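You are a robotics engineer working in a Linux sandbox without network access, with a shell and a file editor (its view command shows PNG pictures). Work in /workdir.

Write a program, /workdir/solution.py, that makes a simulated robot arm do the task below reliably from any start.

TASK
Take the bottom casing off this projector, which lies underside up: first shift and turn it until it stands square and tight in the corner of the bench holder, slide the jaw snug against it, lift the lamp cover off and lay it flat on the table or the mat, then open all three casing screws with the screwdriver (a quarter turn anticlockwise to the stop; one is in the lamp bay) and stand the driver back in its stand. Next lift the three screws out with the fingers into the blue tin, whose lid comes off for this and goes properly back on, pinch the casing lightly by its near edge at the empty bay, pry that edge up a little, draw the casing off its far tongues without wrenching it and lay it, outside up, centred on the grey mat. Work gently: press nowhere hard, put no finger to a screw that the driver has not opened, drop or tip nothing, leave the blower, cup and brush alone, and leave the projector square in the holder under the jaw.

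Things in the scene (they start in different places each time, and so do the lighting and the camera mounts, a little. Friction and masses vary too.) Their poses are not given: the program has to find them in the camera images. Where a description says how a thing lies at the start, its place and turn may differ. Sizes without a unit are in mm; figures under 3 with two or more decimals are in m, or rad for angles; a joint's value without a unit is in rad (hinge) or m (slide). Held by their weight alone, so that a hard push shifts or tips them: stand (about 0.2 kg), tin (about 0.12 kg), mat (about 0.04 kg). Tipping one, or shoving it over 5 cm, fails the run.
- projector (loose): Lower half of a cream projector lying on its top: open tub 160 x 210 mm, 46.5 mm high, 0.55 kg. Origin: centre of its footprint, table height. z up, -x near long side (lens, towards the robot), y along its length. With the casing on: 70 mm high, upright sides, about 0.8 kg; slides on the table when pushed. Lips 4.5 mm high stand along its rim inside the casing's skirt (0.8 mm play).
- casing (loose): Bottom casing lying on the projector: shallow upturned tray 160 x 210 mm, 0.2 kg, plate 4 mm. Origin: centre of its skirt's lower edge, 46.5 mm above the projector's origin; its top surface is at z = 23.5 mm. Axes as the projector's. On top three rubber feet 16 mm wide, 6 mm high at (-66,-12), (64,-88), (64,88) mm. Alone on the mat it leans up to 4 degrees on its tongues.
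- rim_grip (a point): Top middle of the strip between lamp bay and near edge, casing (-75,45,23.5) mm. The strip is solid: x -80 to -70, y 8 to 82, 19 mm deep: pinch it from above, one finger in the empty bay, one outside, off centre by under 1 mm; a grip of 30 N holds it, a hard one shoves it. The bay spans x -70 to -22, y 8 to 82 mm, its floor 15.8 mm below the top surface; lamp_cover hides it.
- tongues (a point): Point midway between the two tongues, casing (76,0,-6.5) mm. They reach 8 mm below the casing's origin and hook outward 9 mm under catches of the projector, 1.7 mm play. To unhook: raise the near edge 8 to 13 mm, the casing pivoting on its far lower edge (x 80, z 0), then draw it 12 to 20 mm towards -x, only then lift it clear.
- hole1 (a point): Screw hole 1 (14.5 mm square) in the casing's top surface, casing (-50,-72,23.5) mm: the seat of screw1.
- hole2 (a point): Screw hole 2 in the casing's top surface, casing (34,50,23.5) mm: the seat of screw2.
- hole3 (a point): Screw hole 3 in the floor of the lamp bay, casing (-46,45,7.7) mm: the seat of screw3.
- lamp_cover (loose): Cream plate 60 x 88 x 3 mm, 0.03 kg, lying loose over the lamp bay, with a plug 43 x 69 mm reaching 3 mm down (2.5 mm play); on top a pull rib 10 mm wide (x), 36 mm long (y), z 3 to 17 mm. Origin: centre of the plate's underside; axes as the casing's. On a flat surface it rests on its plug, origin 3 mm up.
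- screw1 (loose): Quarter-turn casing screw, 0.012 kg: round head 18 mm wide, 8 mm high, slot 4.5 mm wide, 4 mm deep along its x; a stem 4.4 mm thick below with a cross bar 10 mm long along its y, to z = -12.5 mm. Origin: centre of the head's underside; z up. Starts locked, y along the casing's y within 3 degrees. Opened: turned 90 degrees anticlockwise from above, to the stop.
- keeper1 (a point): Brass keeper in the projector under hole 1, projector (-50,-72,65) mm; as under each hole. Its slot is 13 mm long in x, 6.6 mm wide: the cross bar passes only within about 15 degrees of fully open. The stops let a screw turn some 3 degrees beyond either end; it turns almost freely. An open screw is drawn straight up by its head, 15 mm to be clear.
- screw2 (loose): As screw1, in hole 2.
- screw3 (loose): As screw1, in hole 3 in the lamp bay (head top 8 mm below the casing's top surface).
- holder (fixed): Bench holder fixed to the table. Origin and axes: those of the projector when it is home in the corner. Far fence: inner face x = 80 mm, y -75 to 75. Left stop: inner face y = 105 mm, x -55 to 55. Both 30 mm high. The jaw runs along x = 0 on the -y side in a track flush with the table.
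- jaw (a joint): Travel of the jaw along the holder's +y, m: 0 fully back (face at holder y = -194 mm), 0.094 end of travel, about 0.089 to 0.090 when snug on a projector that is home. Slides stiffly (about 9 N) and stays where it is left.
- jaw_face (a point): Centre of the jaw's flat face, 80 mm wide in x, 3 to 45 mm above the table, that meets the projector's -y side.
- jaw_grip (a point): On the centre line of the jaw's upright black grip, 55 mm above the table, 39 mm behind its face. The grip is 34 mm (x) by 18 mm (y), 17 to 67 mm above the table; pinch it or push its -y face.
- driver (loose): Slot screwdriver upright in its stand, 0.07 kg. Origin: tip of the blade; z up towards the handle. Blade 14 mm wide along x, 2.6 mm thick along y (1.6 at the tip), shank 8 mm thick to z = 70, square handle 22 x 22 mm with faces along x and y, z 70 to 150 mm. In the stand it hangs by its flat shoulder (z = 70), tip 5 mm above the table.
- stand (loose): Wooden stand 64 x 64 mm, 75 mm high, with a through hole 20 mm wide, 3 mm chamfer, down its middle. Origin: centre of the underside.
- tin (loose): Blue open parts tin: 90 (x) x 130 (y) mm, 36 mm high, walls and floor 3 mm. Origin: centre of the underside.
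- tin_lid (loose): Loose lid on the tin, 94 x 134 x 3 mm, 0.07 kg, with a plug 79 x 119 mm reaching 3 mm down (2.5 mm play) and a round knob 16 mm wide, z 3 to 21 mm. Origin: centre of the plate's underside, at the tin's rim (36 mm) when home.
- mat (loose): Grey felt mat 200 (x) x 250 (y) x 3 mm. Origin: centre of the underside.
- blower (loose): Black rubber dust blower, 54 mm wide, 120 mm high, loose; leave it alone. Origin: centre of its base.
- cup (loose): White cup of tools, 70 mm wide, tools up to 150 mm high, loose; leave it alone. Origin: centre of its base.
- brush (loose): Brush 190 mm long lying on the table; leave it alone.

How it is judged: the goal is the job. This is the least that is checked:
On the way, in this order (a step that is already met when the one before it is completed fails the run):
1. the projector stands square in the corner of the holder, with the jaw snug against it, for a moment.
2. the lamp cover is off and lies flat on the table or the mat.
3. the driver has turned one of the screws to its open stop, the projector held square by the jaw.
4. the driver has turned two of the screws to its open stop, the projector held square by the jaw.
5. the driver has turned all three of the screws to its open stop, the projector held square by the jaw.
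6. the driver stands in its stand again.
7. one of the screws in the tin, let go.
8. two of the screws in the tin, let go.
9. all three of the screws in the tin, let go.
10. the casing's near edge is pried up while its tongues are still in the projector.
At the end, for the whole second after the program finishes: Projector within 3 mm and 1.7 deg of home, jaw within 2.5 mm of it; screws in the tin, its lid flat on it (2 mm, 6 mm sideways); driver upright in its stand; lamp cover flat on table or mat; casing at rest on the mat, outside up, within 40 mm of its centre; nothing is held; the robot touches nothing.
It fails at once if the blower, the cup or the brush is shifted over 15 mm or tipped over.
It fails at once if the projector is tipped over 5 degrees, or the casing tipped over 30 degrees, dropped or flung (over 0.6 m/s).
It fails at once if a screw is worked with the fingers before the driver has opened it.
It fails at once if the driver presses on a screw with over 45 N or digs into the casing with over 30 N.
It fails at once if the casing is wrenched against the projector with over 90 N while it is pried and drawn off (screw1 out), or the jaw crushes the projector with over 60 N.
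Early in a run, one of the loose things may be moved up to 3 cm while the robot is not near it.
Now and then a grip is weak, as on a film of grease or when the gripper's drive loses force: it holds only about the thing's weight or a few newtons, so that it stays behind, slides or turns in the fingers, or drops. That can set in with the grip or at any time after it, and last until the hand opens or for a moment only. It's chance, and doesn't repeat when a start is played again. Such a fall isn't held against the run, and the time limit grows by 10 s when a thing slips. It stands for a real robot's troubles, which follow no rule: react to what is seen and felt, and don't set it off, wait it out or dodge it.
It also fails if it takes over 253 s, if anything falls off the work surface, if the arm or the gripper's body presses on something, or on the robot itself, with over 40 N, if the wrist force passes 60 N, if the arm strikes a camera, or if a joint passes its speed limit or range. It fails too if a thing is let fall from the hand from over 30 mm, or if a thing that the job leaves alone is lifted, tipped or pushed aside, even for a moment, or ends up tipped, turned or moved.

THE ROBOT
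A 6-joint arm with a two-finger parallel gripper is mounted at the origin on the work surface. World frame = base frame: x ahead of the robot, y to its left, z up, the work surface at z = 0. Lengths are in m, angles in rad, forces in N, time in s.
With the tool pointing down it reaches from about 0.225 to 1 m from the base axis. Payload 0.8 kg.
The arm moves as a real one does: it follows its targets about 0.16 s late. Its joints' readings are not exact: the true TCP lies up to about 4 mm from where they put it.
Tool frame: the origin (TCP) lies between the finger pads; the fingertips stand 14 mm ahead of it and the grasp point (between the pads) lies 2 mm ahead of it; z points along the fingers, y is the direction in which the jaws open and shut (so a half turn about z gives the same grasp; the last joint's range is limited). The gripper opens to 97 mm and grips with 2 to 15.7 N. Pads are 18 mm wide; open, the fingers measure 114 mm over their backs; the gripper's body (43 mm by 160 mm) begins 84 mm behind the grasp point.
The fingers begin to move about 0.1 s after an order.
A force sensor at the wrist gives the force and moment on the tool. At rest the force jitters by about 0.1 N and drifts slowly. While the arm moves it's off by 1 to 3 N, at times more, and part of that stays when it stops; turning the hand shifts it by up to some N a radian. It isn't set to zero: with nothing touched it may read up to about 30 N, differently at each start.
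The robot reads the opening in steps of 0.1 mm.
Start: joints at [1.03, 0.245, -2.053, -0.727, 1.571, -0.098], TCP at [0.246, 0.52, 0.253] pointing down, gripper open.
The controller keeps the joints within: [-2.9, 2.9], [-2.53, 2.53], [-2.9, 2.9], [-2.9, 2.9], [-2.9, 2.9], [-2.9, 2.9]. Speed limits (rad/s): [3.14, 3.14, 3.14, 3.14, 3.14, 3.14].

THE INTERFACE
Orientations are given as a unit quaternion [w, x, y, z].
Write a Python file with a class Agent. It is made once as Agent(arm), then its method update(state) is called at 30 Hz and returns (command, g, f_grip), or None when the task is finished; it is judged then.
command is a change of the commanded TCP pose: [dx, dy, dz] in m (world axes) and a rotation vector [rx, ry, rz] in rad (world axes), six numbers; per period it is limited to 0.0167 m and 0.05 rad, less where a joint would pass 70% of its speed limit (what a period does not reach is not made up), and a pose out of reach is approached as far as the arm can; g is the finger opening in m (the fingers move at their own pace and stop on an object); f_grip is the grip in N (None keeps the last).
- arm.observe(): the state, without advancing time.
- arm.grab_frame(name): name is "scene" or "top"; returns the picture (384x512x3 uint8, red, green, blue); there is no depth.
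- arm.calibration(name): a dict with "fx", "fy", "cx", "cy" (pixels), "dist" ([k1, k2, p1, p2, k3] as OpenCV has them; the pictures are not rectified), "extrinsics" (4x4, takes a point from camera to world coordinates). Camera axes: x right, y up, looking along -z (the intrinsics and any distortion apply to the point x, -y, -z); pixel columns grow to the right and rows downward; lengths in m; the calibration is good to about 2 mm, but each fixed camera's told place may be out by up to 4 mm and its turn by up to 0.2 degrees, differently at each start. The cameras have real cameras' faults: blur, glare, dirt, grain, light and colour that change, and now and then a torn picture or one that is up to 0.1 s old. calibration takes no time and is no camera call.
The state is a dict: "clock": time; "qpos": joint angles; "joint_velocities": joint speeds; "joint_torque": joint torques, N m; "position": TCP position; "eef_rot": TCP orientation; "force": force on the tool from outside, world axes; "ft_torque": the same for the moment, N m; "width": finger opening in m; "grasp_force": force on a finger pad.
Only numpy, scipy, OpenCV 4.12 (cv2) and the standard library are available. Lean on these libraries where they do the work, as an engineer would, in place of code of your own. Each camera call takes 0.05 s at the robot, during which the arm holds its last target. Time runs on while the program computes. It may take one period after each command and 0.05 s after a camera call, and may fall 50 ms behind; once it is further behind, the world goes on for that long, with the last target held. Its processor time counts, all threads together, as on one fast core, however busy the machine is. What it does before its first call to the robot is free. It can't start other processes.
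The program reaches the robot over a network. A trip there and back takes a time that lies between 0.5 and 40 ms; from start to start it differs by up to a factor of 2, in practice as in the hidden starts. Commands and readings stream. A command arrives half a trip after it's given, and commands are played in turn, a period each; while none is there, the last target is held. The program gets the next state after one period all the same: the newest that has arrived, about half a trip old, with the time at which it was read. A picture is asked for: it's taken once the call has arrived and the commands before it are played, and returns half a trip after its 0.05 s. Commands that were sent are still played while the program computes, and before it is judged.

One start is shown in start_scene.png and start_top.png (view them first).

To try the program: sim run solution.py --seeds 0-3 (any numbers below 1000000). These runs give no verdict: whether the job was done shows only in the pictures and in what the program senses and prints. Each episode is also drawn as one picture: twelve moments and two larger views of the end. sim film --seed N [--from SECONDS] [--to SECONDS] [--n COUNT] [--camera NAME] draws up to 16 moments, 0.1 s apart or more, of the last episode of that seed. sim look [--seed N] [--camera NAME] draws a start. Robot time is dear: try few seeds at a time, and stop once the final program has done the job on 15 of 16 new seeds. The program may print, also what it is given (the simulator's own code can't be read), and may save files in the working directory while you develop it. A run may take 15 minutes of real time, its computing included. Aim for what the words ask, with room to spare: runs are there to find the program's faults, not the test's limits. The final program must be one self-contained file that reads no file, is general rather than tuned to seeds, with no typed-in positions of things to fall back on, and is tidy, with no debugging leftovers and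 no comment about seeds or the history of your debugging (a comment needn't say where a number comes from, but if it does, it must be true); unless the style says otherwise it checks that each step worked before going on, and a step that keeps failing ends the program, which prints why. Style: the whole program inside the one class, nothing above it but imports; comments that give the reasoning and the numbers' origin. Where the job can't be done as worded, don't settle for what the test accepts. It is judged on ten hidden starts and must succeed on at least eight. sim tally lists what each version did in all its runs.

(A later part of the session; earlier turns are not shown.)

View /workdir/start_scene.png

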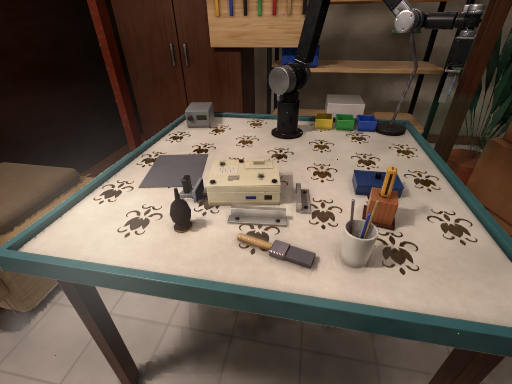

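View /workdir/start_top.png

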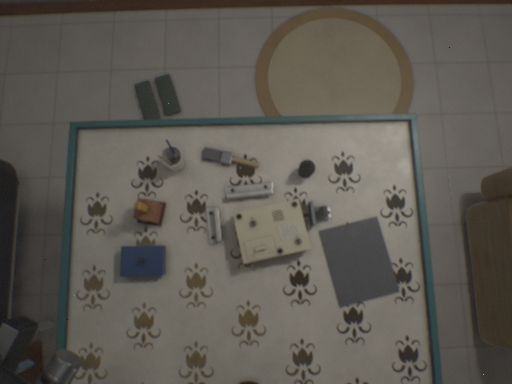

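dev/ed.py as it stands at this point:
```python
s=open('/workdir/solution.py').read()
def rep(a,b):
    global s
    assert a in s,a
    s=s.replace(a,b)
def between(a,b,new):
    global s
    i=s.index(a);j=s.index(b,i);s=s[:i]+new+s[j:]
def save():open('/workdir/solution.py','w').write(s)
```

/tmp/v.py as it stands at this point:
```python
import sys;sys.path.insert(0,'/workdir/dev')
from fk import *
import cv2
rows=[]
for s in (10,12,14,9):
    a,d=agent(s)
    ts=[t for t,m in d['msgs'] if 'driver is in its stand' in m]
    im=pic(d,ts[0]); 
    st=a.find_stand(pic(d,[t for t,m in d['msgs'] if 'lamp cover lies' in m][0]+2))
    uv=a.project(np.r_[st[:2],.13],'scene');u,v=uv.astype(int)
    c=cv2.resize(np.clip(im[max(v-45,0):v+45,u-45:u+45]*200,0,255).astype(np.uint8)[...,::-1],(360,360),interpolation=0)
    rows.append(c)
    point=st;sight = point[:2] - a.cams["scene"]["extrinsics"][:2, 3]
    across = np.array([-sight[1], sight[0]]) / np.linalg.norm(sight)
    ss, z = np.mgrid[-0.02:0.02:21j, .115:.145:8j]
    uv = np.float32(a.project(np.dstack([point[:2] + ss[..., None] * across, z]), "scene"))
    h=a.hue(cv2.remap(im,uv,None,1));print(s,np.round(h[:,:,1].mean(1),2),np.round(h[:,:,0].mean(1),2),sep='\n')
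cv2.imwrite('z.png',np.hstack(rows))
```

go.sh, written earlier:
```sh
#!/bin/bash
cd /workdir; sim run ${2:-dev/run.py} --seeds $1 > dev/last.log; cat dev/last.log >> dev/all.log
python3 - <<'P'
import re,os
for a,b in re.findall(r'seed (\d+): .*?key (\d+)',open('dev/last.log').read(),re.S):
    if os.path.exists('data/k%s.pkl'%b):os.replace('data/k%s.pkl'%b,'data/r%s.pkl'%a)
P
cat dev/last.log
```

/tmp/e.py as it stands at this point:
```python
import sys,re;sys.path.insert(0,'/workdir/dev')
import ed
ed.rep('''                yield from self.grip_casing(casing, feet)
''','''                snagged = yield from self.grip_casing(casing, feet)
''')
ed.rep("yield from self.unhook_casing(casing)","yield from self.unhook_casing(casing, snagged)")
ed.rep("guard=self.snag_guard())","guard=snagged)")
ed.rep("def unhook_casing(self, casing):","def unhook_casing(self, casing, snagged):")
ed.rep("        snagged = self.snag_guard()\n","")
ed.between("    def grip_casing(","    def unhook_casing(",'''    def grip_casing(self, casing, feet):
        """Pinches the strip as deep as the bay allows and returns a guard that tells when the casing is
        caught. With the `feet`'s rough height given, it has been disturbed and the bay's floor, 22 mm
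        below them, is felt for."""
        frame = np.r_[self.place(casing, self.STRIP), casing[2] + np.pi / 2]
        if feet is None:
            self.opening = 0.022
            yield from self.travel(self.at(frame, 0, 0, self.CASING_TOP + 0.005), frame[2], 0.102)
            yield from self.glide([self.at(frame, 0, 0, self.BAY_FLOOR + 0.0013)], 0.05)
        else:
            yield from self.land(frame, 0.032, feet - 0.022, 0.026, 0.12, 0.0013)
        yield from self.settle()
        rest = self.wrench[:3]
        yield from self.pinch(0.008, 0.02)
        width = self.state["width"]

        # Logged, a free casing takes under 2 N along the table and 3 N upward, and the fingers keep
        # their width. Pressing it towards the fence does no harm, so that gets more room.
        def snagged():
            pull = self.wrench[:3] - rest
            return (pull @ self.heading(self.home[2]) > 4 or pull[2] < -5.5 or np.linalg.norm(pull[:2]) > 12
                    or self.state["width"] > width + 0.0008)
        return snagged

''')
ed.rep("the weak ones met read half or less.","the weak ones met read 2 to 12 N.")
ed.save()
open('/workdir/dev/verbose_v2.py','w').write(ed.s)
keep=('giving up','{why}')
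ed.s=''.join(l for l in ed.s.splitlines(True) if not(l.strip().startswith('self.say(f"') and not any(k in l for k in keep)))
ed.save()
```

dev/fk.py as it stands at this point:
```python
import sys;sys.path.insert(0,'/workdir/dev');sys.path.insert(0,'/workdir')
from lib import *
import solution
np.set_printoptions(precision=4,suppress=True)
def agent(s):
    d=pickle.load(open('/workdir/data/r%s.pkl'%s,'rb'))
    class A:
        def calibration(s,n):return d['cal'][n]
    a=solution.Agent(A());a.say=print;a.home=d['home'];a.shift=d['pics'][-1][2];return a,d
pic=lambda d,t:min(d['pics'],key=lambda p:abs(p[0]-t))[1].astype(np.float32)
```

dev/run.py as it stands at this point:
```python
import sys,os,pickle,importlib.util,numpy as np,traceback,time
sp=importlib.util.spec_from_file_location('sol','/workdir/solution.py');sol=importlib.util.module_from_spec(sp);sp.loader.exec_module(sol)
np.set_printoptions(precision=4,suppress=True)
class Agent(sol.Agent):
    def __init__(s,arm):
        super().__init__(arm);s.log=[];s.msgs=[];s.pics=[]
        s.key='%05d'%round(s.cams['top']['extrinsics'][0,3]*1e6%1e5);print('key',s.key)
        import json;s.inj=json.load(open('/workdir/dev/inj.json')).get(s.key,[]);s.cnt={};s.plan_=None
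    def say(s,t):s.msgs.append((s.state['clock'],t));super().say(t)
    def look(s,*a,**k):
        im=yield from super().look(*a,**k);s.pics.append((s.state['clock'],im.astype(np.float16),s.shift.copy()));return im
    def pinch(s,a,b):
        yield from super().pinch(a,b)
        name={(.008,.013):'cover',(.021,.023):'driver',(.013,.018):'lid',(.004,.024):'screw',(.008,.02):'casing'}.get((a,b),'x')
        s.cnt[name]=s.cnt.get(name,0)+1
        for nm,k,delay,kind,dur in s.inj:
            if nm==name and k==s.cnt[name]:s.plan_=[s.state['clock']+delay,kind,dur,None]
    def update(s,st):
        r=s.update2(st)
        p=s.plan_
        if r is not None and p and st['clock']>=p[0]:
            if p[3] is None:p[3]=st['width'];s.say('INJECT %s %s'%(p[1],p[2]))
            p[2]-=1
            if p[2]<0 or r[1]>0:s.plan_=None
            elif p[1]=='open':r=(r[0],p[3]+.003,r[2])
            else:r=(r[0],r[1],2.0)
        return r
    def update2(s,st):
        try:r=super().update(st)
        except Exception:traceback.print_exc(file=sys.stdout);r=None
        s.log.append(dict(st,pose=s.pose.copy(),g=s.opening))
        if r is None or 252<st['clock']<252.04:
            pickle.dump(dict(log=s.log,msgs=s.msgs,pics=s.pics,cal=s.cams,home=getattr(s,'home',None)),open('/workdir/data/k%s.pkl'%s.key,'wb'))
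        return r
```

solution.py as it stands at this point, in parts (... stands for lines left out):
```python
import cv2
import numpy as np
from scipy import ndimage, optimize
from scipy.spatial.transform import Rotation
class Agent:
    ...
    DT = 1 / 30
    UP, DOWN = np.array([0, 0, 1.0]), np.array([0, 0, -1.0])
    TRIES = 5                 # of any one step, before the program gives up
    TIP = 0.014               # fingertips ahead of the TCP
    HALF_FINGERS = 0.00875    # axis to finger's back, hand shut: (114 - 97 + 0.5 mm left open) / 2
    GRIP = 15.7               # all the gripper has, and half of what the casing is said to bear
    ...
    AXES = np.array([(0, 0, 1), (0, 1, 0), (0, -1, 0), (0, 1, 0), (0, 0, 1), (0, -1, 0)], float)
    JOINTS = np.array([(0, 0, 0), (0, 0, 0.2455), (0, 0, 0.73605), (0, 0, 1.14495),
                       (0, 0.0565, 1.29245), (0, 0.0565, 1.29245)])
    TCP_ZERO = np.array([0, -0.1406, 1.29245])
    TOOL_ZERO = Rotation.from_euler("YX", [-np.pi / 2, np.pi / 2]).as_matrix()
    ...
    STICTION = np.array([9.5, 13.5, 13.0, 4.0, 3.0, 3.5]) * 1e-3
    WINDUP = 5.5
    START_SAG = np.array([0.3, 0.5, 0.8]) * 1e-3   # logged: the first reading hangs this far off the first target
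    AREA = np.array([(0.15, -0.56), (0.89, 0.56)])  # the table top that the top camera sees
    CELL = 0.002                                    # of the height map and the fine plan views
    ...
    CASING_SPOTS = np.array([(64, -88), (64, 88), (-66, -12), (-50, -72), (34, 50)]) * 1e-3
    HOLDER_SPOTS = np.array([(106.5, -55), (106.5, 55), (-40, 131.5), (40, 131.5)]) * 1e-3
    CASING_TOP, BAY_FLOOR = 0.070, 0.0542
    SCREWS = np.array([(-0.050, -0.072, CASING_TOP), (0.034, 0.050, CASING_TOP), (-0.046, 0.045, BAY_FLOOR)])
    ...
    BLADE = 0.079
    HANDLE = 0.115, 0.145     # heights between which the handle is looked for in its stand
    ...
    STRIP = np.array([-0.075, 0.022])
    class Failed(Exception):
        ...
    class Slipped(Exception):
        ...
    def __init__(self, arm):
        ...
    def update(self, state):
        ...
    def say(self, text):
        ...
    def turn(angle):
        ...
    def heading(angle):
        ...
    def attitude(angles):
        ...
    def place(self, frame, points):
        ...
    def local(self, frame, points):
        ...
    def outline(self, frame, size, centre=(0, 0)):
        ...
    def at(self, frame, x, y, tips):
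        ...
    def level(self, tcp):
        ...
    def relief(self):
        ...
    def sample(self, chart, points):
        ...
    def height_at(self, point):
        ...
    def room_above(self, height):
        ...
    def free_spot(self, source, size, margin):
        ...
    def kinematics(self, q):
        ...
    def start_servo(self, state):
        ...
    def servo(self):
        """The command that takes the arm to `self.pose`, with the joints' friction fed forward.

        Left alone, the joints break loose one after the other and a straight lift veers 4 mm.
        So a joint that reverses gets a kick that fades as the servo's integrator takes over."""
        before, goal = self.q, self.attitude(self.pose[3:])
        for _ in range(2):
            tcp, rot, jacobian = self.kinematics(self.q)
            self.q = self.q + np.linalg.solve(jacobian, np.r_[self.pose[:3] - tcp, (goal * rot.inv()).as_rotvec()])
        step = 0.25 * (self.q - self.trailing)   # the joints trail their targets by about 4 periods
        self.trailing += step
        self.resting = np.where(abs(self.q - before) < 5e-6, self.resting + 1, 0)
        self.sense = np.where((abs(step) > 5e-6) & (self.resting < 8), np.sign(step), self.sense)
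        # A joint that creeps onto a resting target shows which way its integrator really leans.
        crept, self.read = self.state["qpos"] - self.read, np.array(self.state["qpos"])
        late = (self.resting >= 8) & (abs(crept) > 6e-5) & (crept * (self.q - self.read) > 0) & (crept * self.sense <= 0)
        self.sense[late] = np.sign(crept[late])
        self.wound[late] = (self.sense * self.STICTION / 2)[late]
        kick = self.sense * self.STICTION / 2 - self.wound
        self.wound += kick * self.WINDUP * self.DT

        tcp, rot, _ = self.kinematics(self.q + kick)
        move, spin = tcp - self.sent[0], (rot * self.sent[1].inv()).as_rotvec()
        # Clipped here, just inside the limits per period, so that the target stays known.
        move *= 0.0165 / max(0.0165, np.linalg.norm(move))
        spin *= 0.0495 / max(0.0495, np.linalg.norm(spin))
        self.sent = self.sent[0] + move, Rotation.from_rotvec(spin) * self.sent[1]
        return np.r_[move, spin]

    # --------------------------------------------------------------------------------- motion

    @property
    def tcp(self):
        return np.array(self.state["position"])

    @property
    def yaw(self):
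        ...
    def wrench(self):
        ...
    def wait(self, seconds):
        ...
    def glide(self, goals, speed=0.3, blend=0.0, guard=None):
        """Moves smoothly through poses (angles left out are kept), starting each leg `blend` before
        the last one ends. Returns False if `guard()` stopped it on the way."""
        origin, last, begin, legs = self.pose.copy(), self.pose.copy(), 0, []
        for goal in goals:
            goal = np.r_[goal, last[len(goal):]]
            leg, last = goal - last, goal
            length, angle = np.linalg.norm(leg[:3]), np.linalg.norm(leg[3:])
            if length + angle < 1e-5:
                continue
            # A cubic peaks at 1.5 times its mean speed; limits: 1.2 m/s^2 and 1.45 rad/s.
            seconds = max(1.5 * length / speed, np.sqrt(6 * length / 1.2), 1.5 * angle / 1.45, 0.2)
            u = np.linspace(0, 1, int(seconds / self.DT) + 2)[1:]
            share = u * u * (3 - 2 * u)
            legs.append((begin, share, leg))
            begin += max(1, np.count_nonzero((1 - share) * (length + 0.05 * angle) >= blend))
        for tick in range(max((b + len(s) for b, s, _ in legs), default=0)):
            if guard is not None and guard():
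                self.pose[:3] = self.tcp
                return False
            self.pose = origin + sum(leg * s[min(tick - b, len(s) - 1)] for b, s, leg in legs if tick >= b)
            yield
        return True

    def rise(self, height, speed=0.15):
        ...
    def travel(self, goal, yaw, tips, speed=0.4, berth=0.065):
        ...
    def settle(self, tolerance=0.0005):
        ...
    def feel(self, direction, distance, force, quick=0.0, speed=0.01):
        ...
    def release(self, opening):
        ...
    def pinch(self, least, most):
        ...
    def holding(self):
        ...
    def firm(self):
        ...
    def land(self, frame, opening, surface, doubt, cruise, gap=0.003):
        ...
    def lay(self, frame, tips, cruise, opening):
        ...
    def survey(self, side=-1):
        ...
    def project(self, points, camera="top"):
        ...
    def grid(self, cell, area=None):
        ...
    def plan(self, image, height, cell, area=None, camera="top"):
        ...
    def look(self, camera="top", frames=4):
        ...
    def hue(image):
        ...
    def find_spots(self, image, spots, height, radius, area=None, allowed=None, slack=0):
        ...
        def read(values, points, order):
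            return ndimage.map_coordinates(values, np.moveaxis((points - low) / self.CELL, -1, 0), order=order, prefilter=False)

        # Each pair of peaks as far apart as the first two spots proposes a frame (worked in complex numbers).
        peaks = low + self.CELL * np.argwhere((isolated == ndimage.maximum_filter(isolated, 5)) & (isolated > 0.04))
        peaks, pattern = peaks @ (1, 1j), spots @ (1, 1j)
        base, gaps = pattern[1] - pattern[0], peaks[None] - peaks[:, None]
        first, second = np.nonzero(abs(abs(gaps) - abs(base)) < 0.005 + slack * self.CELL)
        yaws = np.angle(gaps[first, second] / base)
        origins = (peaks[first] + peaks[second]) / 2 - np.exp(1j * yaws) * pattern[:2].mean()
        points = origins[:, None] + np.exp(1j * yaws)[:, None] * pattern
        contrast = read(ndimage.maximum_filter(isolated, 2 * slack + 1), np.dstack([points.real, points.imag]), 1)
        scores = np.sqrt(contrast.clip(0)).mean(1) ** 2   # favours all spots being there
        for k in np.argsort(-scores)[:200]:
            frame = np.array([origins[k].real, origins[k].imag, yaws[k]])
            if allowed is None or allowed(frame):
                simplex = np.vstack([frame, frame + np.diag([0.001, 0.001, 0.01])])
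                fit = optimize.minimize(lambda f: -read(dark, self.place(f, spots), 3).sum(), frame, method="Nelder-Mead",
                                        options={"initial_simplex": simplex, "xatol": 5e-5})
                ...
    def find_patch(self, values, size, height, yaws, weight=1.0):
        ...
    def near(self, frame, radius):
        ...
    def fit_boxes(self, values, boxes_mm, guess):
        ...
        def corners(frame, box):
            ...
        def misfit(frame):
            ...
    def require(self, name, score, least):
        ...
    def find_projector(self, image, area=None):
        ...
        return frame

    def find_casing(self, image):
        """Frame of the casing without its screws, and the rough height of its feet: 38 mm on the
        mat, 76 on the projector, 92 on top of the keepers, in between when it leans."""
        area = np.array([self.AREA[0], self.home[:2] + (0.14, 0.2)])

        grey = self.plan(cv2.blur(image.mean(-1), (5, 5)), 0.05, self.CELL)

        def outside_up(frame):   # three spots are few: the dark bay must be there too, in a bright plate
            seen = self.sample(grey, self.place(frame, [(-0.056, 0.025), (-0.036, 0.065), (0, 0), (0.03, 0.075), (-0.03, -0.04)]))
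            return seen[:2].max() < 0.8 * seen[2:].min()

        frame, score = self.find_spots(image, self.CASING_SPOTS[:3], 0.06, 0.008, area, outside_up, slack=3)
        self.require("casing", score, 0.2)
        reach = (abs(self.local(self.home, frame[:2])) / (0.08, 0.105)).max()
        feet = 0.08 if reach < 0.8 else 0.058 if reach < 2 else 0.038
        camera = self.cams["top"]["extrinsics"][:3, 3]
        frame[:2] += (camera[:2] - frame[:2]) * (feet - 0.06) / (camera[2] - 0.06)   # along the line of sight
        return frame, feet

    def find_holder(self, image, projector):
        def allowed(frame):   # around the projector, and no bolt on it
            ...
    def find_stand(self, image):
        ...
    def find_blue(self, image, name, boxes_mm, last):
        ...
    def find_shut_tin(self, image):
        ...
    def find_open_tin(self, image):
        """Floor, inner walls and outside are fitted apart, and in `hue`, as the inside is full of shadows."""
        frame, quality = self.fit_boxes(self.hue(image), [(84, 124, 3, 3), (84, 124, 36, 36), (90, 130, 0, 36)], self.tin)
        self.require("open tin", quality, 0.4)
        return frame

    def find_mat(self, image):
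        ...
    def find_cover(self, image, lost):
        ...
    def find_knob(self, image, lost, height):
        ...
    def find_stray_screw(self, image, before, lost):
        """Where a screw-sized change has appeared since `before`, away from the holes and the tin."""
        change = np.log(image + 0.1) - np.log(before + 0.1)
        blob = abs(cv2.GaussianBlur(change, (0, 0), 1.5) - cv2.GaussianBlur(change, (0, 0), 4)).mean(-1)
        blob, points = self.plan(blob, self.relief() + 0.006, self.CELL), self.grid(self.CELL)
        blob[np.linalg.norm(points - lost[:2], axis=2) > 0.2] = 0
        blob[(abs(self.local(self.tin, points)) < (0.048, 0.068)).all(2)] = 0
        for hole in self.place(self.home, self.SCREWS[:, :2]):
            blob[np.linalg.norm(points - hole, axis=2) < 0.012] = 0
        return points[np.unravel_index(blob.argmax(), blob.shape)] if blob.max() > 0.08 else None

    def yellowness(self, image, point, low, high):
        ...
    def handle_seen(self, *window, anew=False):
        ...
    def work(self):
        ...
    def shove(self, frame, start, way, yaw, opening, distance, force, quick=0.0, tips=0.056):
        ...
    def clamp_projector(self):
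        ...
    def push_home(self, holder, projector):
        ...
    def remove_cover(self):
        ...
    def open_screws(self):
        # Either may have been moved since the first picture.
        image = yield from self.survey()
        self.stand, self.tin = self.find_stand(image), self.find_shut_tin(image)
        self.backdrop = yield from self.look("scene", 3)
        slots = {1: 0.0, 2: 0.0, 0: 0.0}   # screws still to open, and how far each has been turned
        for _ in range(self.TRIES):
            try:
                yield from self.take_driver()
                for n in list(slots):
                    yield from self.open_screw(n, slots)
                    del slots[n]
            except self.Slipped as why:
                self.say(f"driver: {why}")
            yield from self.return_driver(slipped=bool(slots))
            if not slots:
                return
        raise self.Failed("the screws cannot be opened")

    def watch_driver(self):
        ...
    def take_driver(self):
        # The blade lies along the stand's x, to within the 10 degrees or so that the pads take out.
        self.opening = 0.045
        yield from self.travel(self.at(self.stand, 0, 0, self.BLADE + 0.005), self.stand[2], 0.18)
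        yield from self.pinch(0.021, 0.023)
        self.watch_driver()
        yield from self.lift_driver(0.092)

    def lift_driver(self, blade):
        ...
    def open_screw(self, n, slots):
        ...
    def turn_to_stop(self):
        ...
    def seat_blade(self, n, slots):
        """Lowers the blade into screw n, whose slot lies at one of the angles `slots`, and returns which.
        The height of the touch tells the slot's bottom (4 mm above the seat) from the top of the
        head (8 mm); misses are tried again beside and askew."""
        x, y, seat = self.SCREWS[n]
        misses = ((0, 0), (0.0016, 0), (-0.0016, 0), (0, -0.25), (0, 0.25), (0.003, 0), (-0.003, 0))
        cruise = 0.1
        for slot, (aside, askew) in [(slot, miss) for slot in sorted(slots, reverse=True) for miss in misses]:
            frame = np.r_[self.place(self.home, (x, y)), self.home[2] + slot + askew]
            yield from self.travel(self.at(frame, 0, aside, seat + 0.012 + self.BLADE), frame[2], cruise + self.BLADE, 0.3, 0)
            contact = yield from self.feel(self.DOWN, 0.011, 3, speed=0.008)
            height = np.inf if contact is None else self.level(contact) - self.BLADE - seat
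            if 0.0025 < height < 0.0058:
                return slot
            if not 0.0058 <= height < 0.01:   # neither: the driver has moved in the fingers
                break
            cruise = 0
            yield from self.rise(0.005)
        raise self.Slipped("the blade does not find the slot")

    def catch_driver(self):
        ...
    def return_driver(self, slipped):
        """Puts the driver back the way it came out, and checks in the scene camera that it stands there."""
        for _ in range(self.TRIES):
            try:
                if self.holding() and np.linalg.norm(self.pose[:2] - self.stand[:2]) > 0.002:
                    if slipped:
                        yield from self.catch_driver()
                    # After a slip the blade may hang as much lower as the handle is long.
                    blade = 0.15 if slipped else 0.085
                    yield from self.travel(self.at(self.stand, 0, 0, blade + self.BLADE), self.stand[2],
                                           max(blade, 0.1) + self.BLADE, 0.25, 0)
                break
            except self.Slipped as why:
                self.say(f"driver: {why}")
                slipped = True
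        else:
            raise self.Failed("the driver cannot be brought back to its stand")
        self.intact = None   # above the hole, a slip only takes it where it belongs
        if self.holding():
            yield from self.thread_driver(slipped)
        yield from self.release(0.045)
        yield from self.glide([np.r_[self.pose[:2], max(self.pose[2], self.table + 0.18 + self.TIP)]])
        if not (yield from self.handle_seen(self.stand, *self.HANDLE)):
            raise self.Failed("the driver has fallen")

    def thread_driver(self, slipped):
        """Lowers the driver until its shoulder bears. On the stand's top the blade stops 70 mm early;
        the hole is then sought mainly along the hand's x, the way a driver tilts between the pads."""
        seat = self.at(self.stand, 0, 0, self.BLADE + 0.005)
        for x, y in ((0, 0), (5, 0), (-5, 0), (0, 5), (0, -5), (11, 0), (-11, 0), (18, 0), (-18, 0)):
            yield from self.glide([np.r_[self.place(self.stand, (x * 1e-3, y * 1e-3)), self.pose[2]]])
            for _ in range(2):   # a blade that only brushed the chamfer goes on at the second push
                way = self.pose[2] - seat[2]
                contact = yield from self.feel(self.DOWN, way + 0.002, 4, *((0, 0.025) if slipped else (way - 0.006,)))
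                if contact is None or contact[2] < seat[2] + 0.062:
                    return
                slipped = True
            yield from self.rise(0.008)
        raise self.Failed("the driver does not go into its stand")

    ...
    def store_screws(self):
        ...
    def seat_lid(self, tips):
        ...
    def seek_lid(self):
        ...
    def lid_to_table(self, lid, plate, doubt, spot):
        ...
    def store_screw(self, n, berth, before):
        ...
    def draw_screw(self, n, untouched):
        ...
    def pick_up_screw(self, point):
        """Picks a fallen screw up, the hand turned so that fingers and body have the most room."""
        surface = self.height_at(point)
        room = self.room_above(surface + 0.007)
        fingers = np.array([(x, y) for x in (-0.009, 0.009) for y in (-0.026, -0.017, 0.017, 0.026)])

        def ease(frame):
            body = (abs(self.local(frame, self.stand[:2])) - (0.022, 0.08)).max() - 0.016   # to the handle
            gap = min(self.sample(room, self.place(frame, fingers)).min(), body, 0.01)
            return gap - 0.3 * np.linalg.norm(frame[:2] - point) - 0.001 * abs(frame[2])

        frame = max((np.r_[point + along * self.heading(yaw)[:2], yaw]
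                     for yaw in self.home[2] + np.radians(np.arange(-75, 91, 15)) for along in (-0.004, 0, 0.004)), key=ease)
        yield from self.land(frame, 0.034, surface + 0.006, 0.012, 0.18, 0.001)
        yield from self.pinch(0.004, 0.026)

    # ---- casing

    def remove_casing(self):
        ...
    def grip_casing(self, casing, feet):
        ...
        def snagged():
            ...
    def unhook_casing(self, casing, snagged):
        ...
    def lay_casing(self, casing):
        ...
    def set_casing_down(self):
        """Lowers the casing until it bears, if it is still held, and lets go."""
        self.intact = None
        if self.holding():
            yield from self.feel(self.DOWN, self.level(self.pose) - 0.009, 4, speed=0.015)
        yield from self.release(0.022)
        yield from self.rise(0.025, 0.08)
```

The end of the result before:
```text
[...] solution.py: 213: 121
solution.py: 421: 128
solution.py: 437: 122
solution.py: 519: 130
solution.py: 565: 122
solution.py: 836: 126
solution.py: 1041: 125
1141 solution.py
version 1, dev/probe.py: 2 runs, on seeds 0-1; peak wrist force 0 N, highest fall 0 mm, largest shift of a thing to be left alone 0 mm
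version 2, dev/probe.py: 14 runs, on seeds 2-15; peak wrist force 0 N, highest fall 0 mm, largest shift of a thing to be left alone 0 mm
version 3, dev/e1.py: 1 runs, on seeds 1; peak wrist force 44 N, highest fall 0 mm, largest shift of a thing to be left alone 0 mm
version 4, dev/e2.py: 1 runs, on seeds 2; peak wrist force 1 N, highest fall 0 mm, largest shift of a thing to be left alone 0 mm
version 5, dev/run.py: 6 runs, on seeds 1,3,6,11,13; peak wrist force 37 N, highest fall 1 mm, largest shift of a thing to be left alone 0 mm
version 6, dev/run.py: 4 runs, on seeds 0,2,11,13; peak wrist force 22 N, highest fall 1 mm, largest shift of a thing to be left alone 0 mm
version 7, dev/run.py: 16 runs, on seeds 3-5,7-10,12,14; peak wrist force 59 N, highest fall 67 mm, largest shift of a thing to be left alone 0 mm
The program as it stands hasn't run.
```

```bash
cd /workdir && cat > /tmp/e.py <<'P'
import sys,re;sys.path.insert(0,'/workdir/dev')
import ed
ed.rep('''        late = (self.resting >= 8) & (abs(crept) > 6e-5) & (crept * (self.q - self.read) > 0) & (crept * self.sense <= 0)
''','''        late = (self.resting >= 8) & (abs(crept) > 6e-5) & (crept * (self.q - self.read) > 0)
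        late &= crept * self.sense <= 0
''')
ed.rep('''            return ndimage.map_coordinates(values, np.moveaxis((points - low) / self.CELL, -1, 0), order=order, prefilter=False)
''','''            cells = np.moveaxis((points - low) / self.CELL, -1, 0)
            return ndimage.map_coordinates(values, cells, order=order, prefilter=False)
''')
ed.rep('''                fit = optimize.minimize(lambda f: -read(dark, self.place(f, spots), 3).sum(), frame, method="Nelder-Mead",
                                        options={''','''                fit = optimize.minimize(lambda f: -read(dark, self.place(f, spots), 3).sum(), frame,
                                        method="Nelder-Mead", options={''')
ed.rep('''0.2)])

        grey = self.plan(cv2.blur''','''0.2)])
        grey = self.plan(cv2.blur''')
ed.rep('''            seen = self.sample(grey, self.place(frame, [(-0.056, 0.025), (-0.036, 0.065), (0, 0), (0.03, 0.075), (-0.03, -0.04)]))
            return seen[:2].max() < 0.8 * seen[2:].min()
''','''            bay = self.sample(grey, self.place(frame, [(-0.056, 0.025), (-0.036, 0.065)]))
            plate = self.sample(grey, self.place(frame, [(0, 0), (0.03, 0.075), (-0.03, -0.04)]))
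            return bay.max() < 0.8 * plate.min()
''')
ed.rep('''        frame, quality = self.fit_boxes(self.hue(image), [(84, 124, 3, 3), (84, 124, 36, 36), (90, 130, 0, 36)], self.tin)
''','''        boxes = [(84, 124, 3, 3), (84, 124, 36, 36), (90, 130, 0, 36)]
        frame, quality = self.fit_boxes(self.hue(image), boxes, self.tin)
''')
ed.rep('''            yield from self.travel(self.at(frame, 0, aside, seat + 0.012 + self.BLADE), frame[2], cruise + self.BLADE, 0.3, 0)
''','''            above = self.at(frame, 0, aside, seat + 0.012 + self.BLADE)
            yield from self.travel(above, frame[2], cruise + self.BLADE, speed=0.3, berth=0)
''')
ed.rep('''        frame = max((np.r_[point + along * self.heading(yaw)[:2], yaw]
                     for yaw in self.home[2] + np.radians(np.arange(-75, 91, 15)) for along in (-0.004, 0, 0.004)), key=ease)
''','''        yaws = self.home[2] + np.radians(np.arange(-75, 91, 15))
        frame = max((np.r_[point + along * self.heading(yaw)[:2], yaw] for yaw in yaws for along in (-0.004, 0, 0.004)),
                    key=ease)
''')
ed.rep('''        return points[np.unravel_index(blob.argmax(), blob.shape)] if blob.max() > 0.08 else None''','''        # In practice pictures a screw scored 0.18 or more, other changes 0.055 at most.
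        return points[np.unravel_index(blob.argmax(), blob.shape)] if blob.max() > 0.08 else None''')
ed.rep('''contact = yield from self.feel(self.DOWN, way + 0.002, 4, *((0, 0.025) if slipped else (way - 0.006,)))''','''quick, speed = (0, 0.025) if slipped else (way - 0.006, 0.01)
                contact = yield from self.feel(self.DOWN, way + 0.002, 4, quick, speed)''')
ed.rep("max(blade, 0.1) + self.BLADE, 0.25, 0)","max(blade, 0.1) + self.BLADE, speed=0.25, berth=0)")
ed.save()
P
python3 /tmp/e.py; awk 'length>120{print FILENAME": "FNR": "length}' solution.py; python3 -c "import solution"; sim run solution.py --seeds 100-103 | tee -a dev/final.log
```

```text
seed 100: ran (189.58 s, 0.67 s of it while the program computed)
  peaks (forces smoothed over 0.04 s; joint_speed as a share of its limit): {'wrist_N': 26.61, 'joint_speed': 0.63}
  printed:
      39.6 s  the projector is home under the jaw
      46.9 s  the lamp cover lies on the table
      89.0 s  the screws are open and the driver is in its stand
     113.8 s  screw 2: it has moved in the fingers or left them
     137.7 s  lid: it has moved in the fingers or left them
     162.5 s  the screws are in the tin and its lid is on
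     188.3 s  the casing lies on the mat
seed 101: ran (156.31 s, 0.72 s of it while the program computed)
  peaks (forces smoothed over 0.04 s; joint_speed as a share of its limit): {'wrist_N': 25.51, 'joint_speed': 0.62}
  printed:
      38.2 s  the projector is home under the jaw
      45.3 s  the lamp cover lies on the table
      85.9 s  the screws are open and the driver is in its stand
     127.8 s  the screws are in the tin and its lid is on
     155.0 s  the casing lies on the mat
seed 102: ran (155.62 s, 0.82 s of it while the program computed)
  peaks (forces smoothed over 0.04 s; joint_speed as a share of its limit): {'wrist_N': 23.25, 'joint_speed': 0.65}
  printed:
      37.6 s  the projector is home under the jaw
      44.8 s  the lamp cover lies on the table
      86.0 s  the screws are open and the driver is in its stand
     127.7 s  the screws are in the tin and its lid is on
     154.3 s  the casing lies on the mat
seed 103: stopped at 49.68 s: the force at the wrist passed 60 N (49.68 s, 0.59 s of it while the program computed)
  peaks (forces smoothed over 0.04 s; joint_speed as a share of its limit): {'wrist_N': 61.83, 'joint_speed': 0.7}
  printed:
      37.1 s  the projector is home under the jaw
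      44.2 s  the lamp cover lies on the table
seed 100 drawn, picture: /workdir/pics/film_48_100.png
seed 101 drawn, picture: /workdir/pics/film_48_101.png
seed 102 drawn, picture: /workdir/pics/film_48_102.png
seed 103 drawn, picture: /workdir/pics/film_48_103.png
4 run
```

View /workdir/pics/film_48_103.png

View /workdir/pics/film_48_100.png

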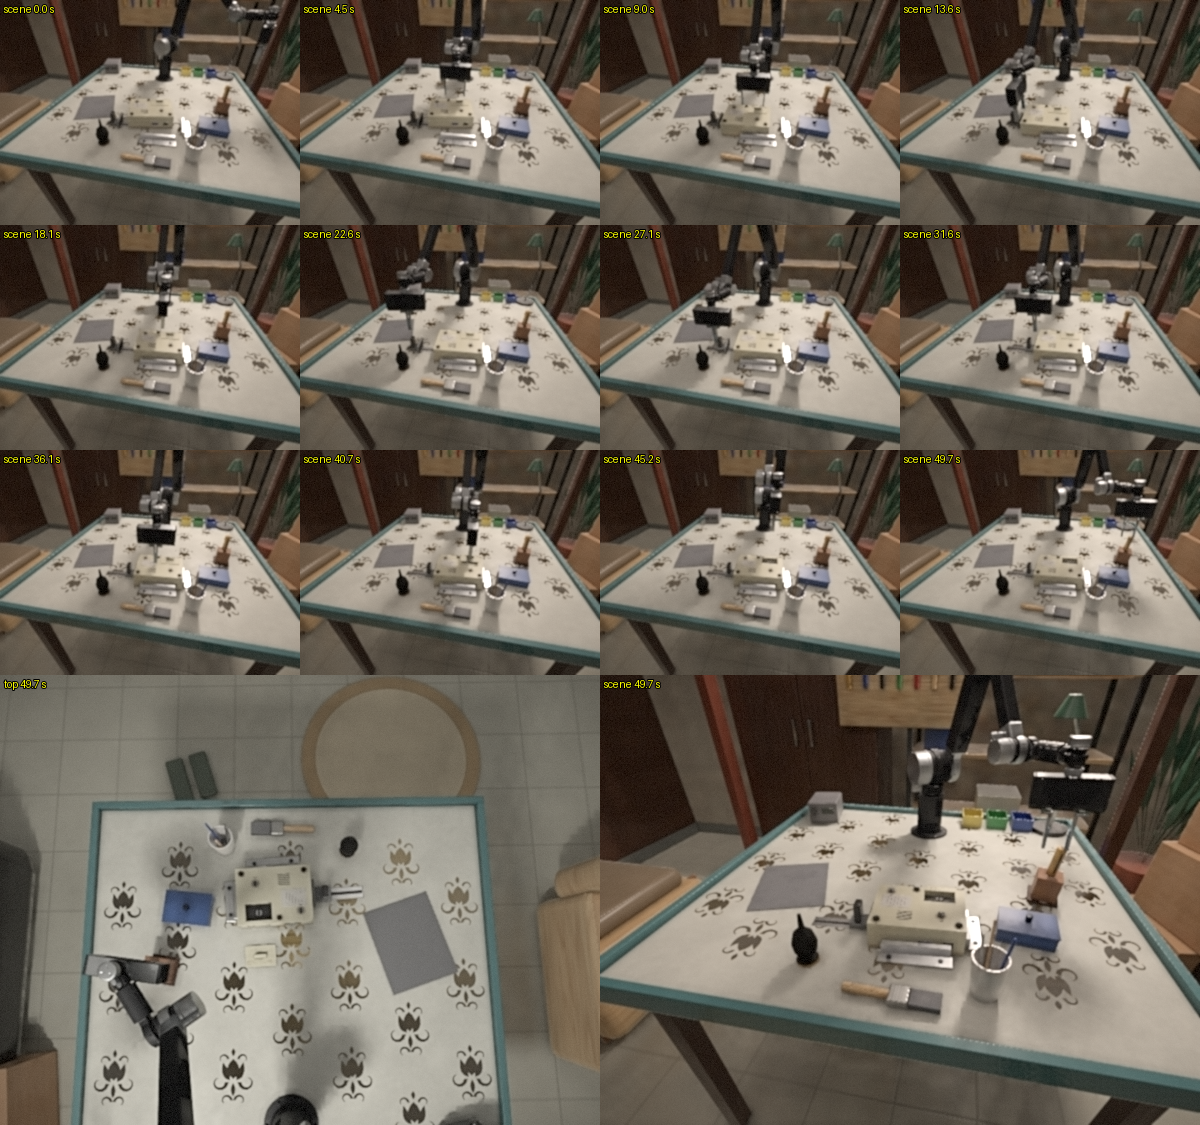

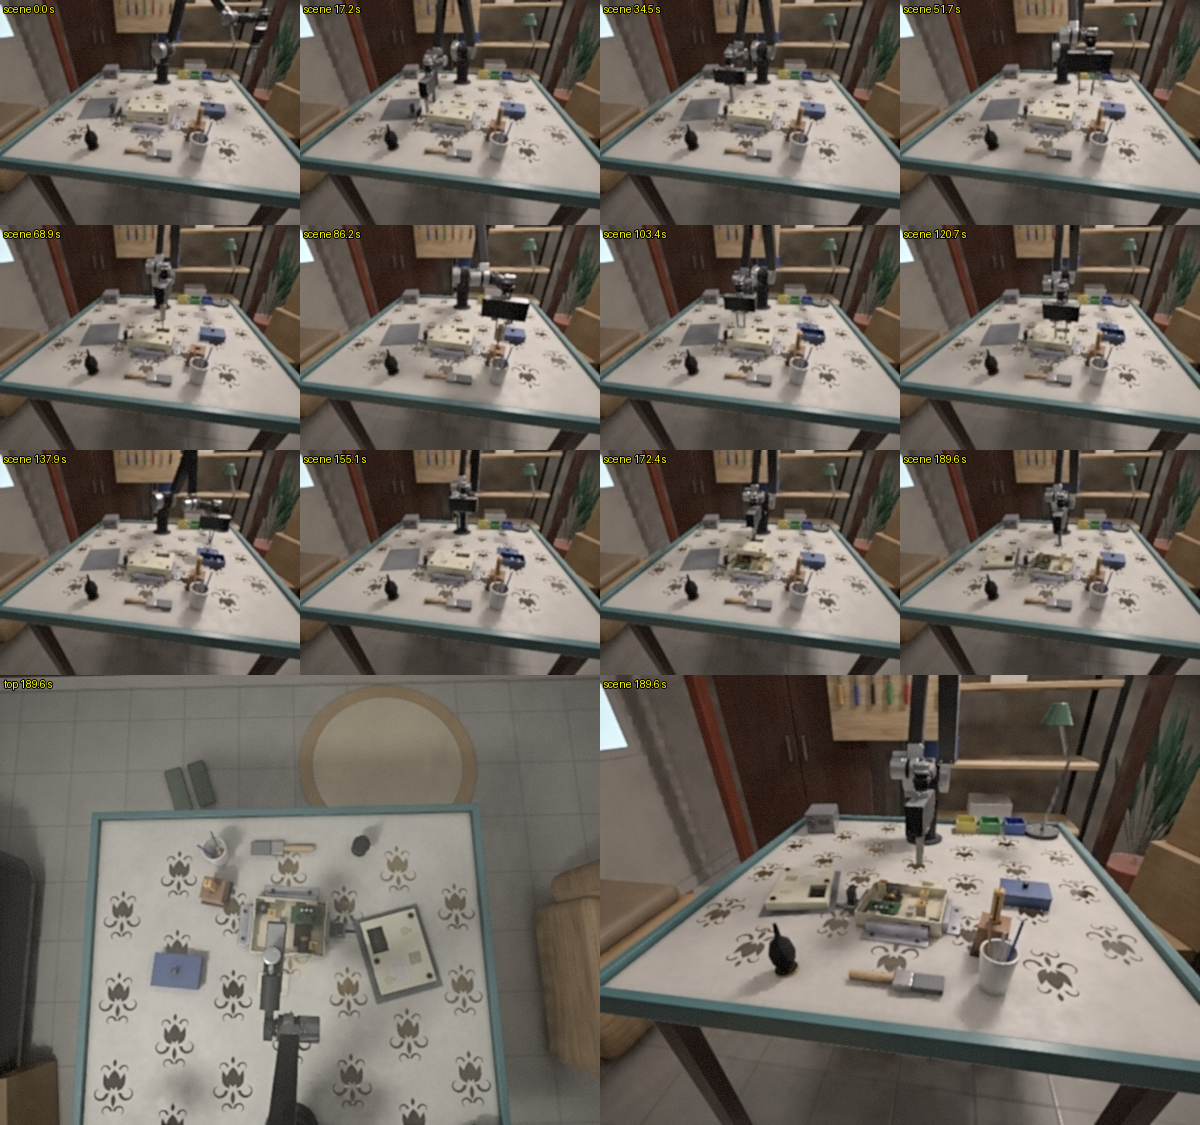

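```bash
cd /workdir && sed 's/if r is None or 252<st/if st["clock"]>49.3:r=None\n        if r is None or 252<st/' dev/run.py > dev/short.py && sim film --seed 103 --from 46 --to 49.7 --n 8 --camera top; dev/go.sh 103 dev/short.py; cat > /tmp/v.py <<'P'
import sys;sys.path.insert(0,'/workdir/dev')
from fk import *
import cv2
a,d=agent(103)
print([(round(p[0],1)) for p in d['pics']],a.shift,a.home)
ims=[]
sh=a.shift.copy()
for k in (0,3):
    a.shift=d['pics'][k][2]
    im=d['pics'][k][1].astype(np.float32);st=a.find_stand(im);print(st,a.find_shut_tin(im));a.stand=st
    u,v=a.project(np.r_[st[:2]-a.shift,.07]).astype(int)
    c=cv2.resize(np.clip(im[v-30:v+30,u-30:u+30]*200,0,255).astype(np.uint8)[...,::-1],(600,600),interpolation=0)
    for sz,z in((.064,0),(.064,.075),(.022,.155)):
        uv=a.project(np.c_[a.outline(st,np.array([sz,sz]))-a.shift,[z]*4]);cv2.polylines(c,[np.int32((uv-(u-30,v-30)+.5)*10)],True,(0,255,0))
    ims.append(c)
cv2.imwrite('z.png',np.hstack(ims))
for l in d['log'][-45::2]:print(round(l['clock'],2),np.array(l['position']),l['pose'][:4],l['width'])
P
python3 /tmp/v.py
```

View /workdir/z.png

```text
picture: /workdir/pics/part_5_103.png
seed 103: ran (50.63 s, 0.76 s of it while the program computed)
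  peaks (forces smoothed over 0.04 s; joint_speed as a share of its limit): {'wrist_N': 25.97, 'joint_speed': 0.7}
  printed:
    key 25884
      37.0 s  the projector is home under the jaw
      44.1 s  the lamp cover lies on the table
seed 103 drawn, picture: /workdir/pics/film_49_103.png
1 run
[0.2, 23.1, 30.2, 46.4, 47.1] [ 0.0031 -0.0076] [0.6225 0.0405 0.0536]
[ 0.4181  0.3639 -0.172 ] [ 0.591   0.2986 -0.1152]
[ 0.4213  0.3567 -0.1774] [ 0.5933  0.2909 -0.1143]
47.84 [ 0.3012 -0.1374  0.1995] [ 0.3138 -0.0857  0.1989  1.3263] 0.044982
47.91 [ 0.3049 -0.1231  0.1993] [ 0.3188 -0.0653  0.1987  1.257 ] 0.044982
47.98 [ 0.3091 -0.1067  0.1992] [ 0.3241 -0.0435  0.1984  1.1829] 0.044982
48.04 [ 0.3138 -0.0884  0.1989] [ 0.3296 -0.0205  0.1982  1.1048] 0.044982
48.11 [ 0.3187 -0.0684  0.1988] [0.3355 0.0034 0.1979 1.0234] 0.044982
48.17 [ 0.3232 -0.0471  0.198 ] [0.3414 0.0281 0.1976 0.9396] 0.044982
48.24 [ 0.3281 -0.0253  0.1975] [0.3476 0.0533 0.1973 0.8539] 0.044982
48.31 [ 0.333  -0.0032  0.1973] [0.3538 0.0788 0.197  0.7671] 0.044982
48.38 [0.3381 0.0191 0.1971] [0.36   0.1045 0.1967 0.6799] 0.044982
48.44 [0.3432 0.0418 0.1969] [0.3662 0.13   0.1963 0.5931] 0.044982
48.51 [0.3487 0.0648 0.1967] [0.3723 0.1552 0.196  0.5074] 0.044982
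48.58 [0.3544 0.0883 0.1965] [0.3783 0.1799 0.1957 0.4235] 0.044982
48.64 [0.3603 0.1123 0.1963] [0.3842 0.2038 0.1955 0.3422] 0.044982
48.71 [0.3665 0.1366 0.1963] [0.3897 0.2268 0.1952 0.2641] 0.044982
48.77 [0.3729 0.1608 0.1964] [0.395  0.2486 0.1949 0.19  ] 0.044982
48.84 [0.3788 0.1843 0.1962] [0.4    0.269  0.1947 0.1206] 0.044982
48.91 [0.3845 0.2071 0.196 ] [0.4046 0.2878 0.1944 0.0567] 0.044982
48.98 [0.3899 0.2288 0.1959] [ 0.4087  0.3048  0.1942 -0.001 ] 0.044982
49.04 [0.395  0.2491 0.1957] [ 0.4123  0.3198  0.1941 -0.0519] 0.044982
49.11 [0.3996 0.2679 0.1955] [ 0.4154  0.3325  0.1939 -0.0952] 0.044982
49.17 [0.4038 0.285  0.1954] [ 0.4179  0.3428  0.1938 -0.1301] 0.044982
49.24 [0.4075 0.3    0.1952] [ 0.4198  0.3504  0.1931 -0.1559] 0.044982
49.31 [0.4106 0.3129 0.1951] [ 0.4209  0.3551  0.1883 -0.1719] 0.044982
```

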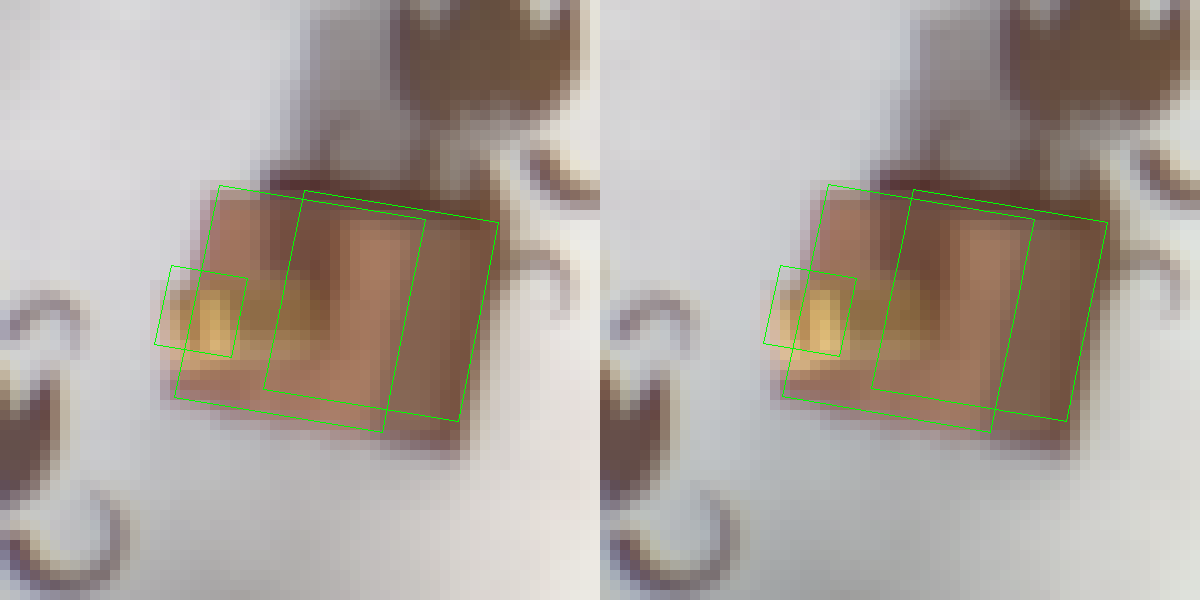

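```bash
cd /workdir && cat > /tmp/e.py <<'P'
import sys,re;sys.path.insert(0,'/workdir/dev')
import ed
ed.between("        tcp, rot, _ = self.kinematics(self.q + kick)","    # --------------------------------------------------------------------------------- motion",'''        tcp, rot, jacobian = self.kinematics(self.q + kick)
        twist = np.r_[tcp - self.sent[0], (rot * self.sent[1].inv()).as_rotvec()]
        # What the controller clips is lost for good. So the command is kept inside its limits per period
        # (16.7 mm, 50 mrad, and 73 mrad of any joint) here, where the rest is made up later.
        twist /= max(1, np.linalg.norm(twist[:3]) / 0.0165, np.linalg.norm(twist[3:]) / 0.0495,
                     abs(np.linalg.solve(jacobian, twist)).max() / 0.065)
        self.sent = self.sent[0] + twist[:3], Rotation.from_rotvec(twist[3:]) * self.sent[1]
        return twist

''')
ed.rep('''            leg, last = goal - last, goal
''','''            swing = np.arctan2(goal[1], goal[0]) - np.arctan2(last[1], last[0])
            leg, last = goal - last, goal
''')
ed.rep('''            # A cubic peaks at 1.5 times its mean speed; limits: 1.2 m/s^2 and 1.45 rad/s.
            seconds = max(1.5 * length / speed, np.sqrt(6 * length / 1.2), 1.5 * angle / 1.45, 0.2)
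''','''            # A cubic peaks at 1.5 times its mean speed. Limits: 1.2 m/s^2, 1.45 rad/s of the hand, and
            # 1.7 rad/s of the last joint, which must also undo the swing of the base.
            seconds = 1.5 * max(length / speed, angle / 1.45, abs(leg[3] - swing) / 1.7)
            seconds = max(seconds, np.sqrt(6 * length / 1.2), 0.2)
''')
ed.between("        # Either may have been moved since the first picture.","            try:\n                yield from self.take_driver()",'''        slots = {1: 0.0, 2: 0.0, 0: 0.0}   # screws still to open, and how far each has been turned
        for _ in range(self.TRIES):
            # Either may have been moved since the last picture.
            image = yield from self.survey()
            self.stand, self.tin = self.find_stand(image), self.find_shut_tin(image)
            self.backdrop = yield from self.look("scene", 3)
''')
ed.rep('''        self.opening = 0.045
        yield from self.travel(self.at(self.stand, 0, 0, self.BLADE + 0.005), self.stand[2], 0.18)
''','''        self.opening = 0.05
        yield from self.travel(self.at(self.stand, 0, 0, 0.163), self.stand[2], 0.18)
        if (yield from self.feel(self.DOWN, 0.012, 4, speed=0.025)) is not None:   # the handle's top is at 155 mm
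            raise self.Slipped("a finger has met its handle from above")
        yield from self.glide([self.at(self.stand, 0, 0, self.BLADE + 0.005)])
''')
ed.rep('''        if self.holding():
            yield from self.thread_driver(slipped)
''','''        if self.holding():
            yield from self.thread_driver(slipped)
''')
ed.save()
P
python3 /tmp/e.py; sed -n '/def return_driver/,/def thread_driver/p' solution.py; sed -n '/def holding/,/def land/p' solution.py
```

```text
    def return_driver(self, slipped):
        """Puts the driver back the way it came out, and checks in the scene camera that it stands there."""
        for _ in range(self.TRIES):
            try:
                if self.holding() and np.linalg.norm(self.pose[:2] - self.stand[:2]) > 0.002:
                    if slipped:
                        yield from self.catch_driver()
                    # After a slip the blade may hang as much lower as the handle is long.
                    blade = 0.15 if slipped else 0.085
                    yield from self.travel(self.at(self.stand, 0, 0, blade + self.BLADE), self.stand[2],
                                           max(blade, 0.1) + self.BLADE, speed=0.25, berth=0)
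                break
            except self.Slipped as why:
                self.say(f"driver: {why}")
                slipped = True
        else:
            raise self.Failed("the driver cannot be brought back to its stand")
        self.intact = None   # above the hole, a slip only takes it where it belongs
        if self.holding():
            yield from self.thread_driver(slipped)
        yield from self.release(0.045)
        yield from self.glide([np.r_[self.pose[:2], max(self.pose[2], self.table + 0.18 + self.TIP)]])
        if not (yield from self.handle_seen(self.stand, *self.HANDLE)):
            raise self.Failed("the driver has fallen")

    def thread_driver(self, slipped):
    def holding(self):
        return self.state["width"] > 0.0025   # the thinnest part held is a 4.4 mm stem

    def firm(self):
        """A sound grip reads within a newton of what is asked; the weak ones met read 2 to 12 N."""
        return self.state["grasp_force"] > 0.8 * self.GRIP

    def land(self, frame, opening, surface, doubt, cruise, gap=0.003):
```

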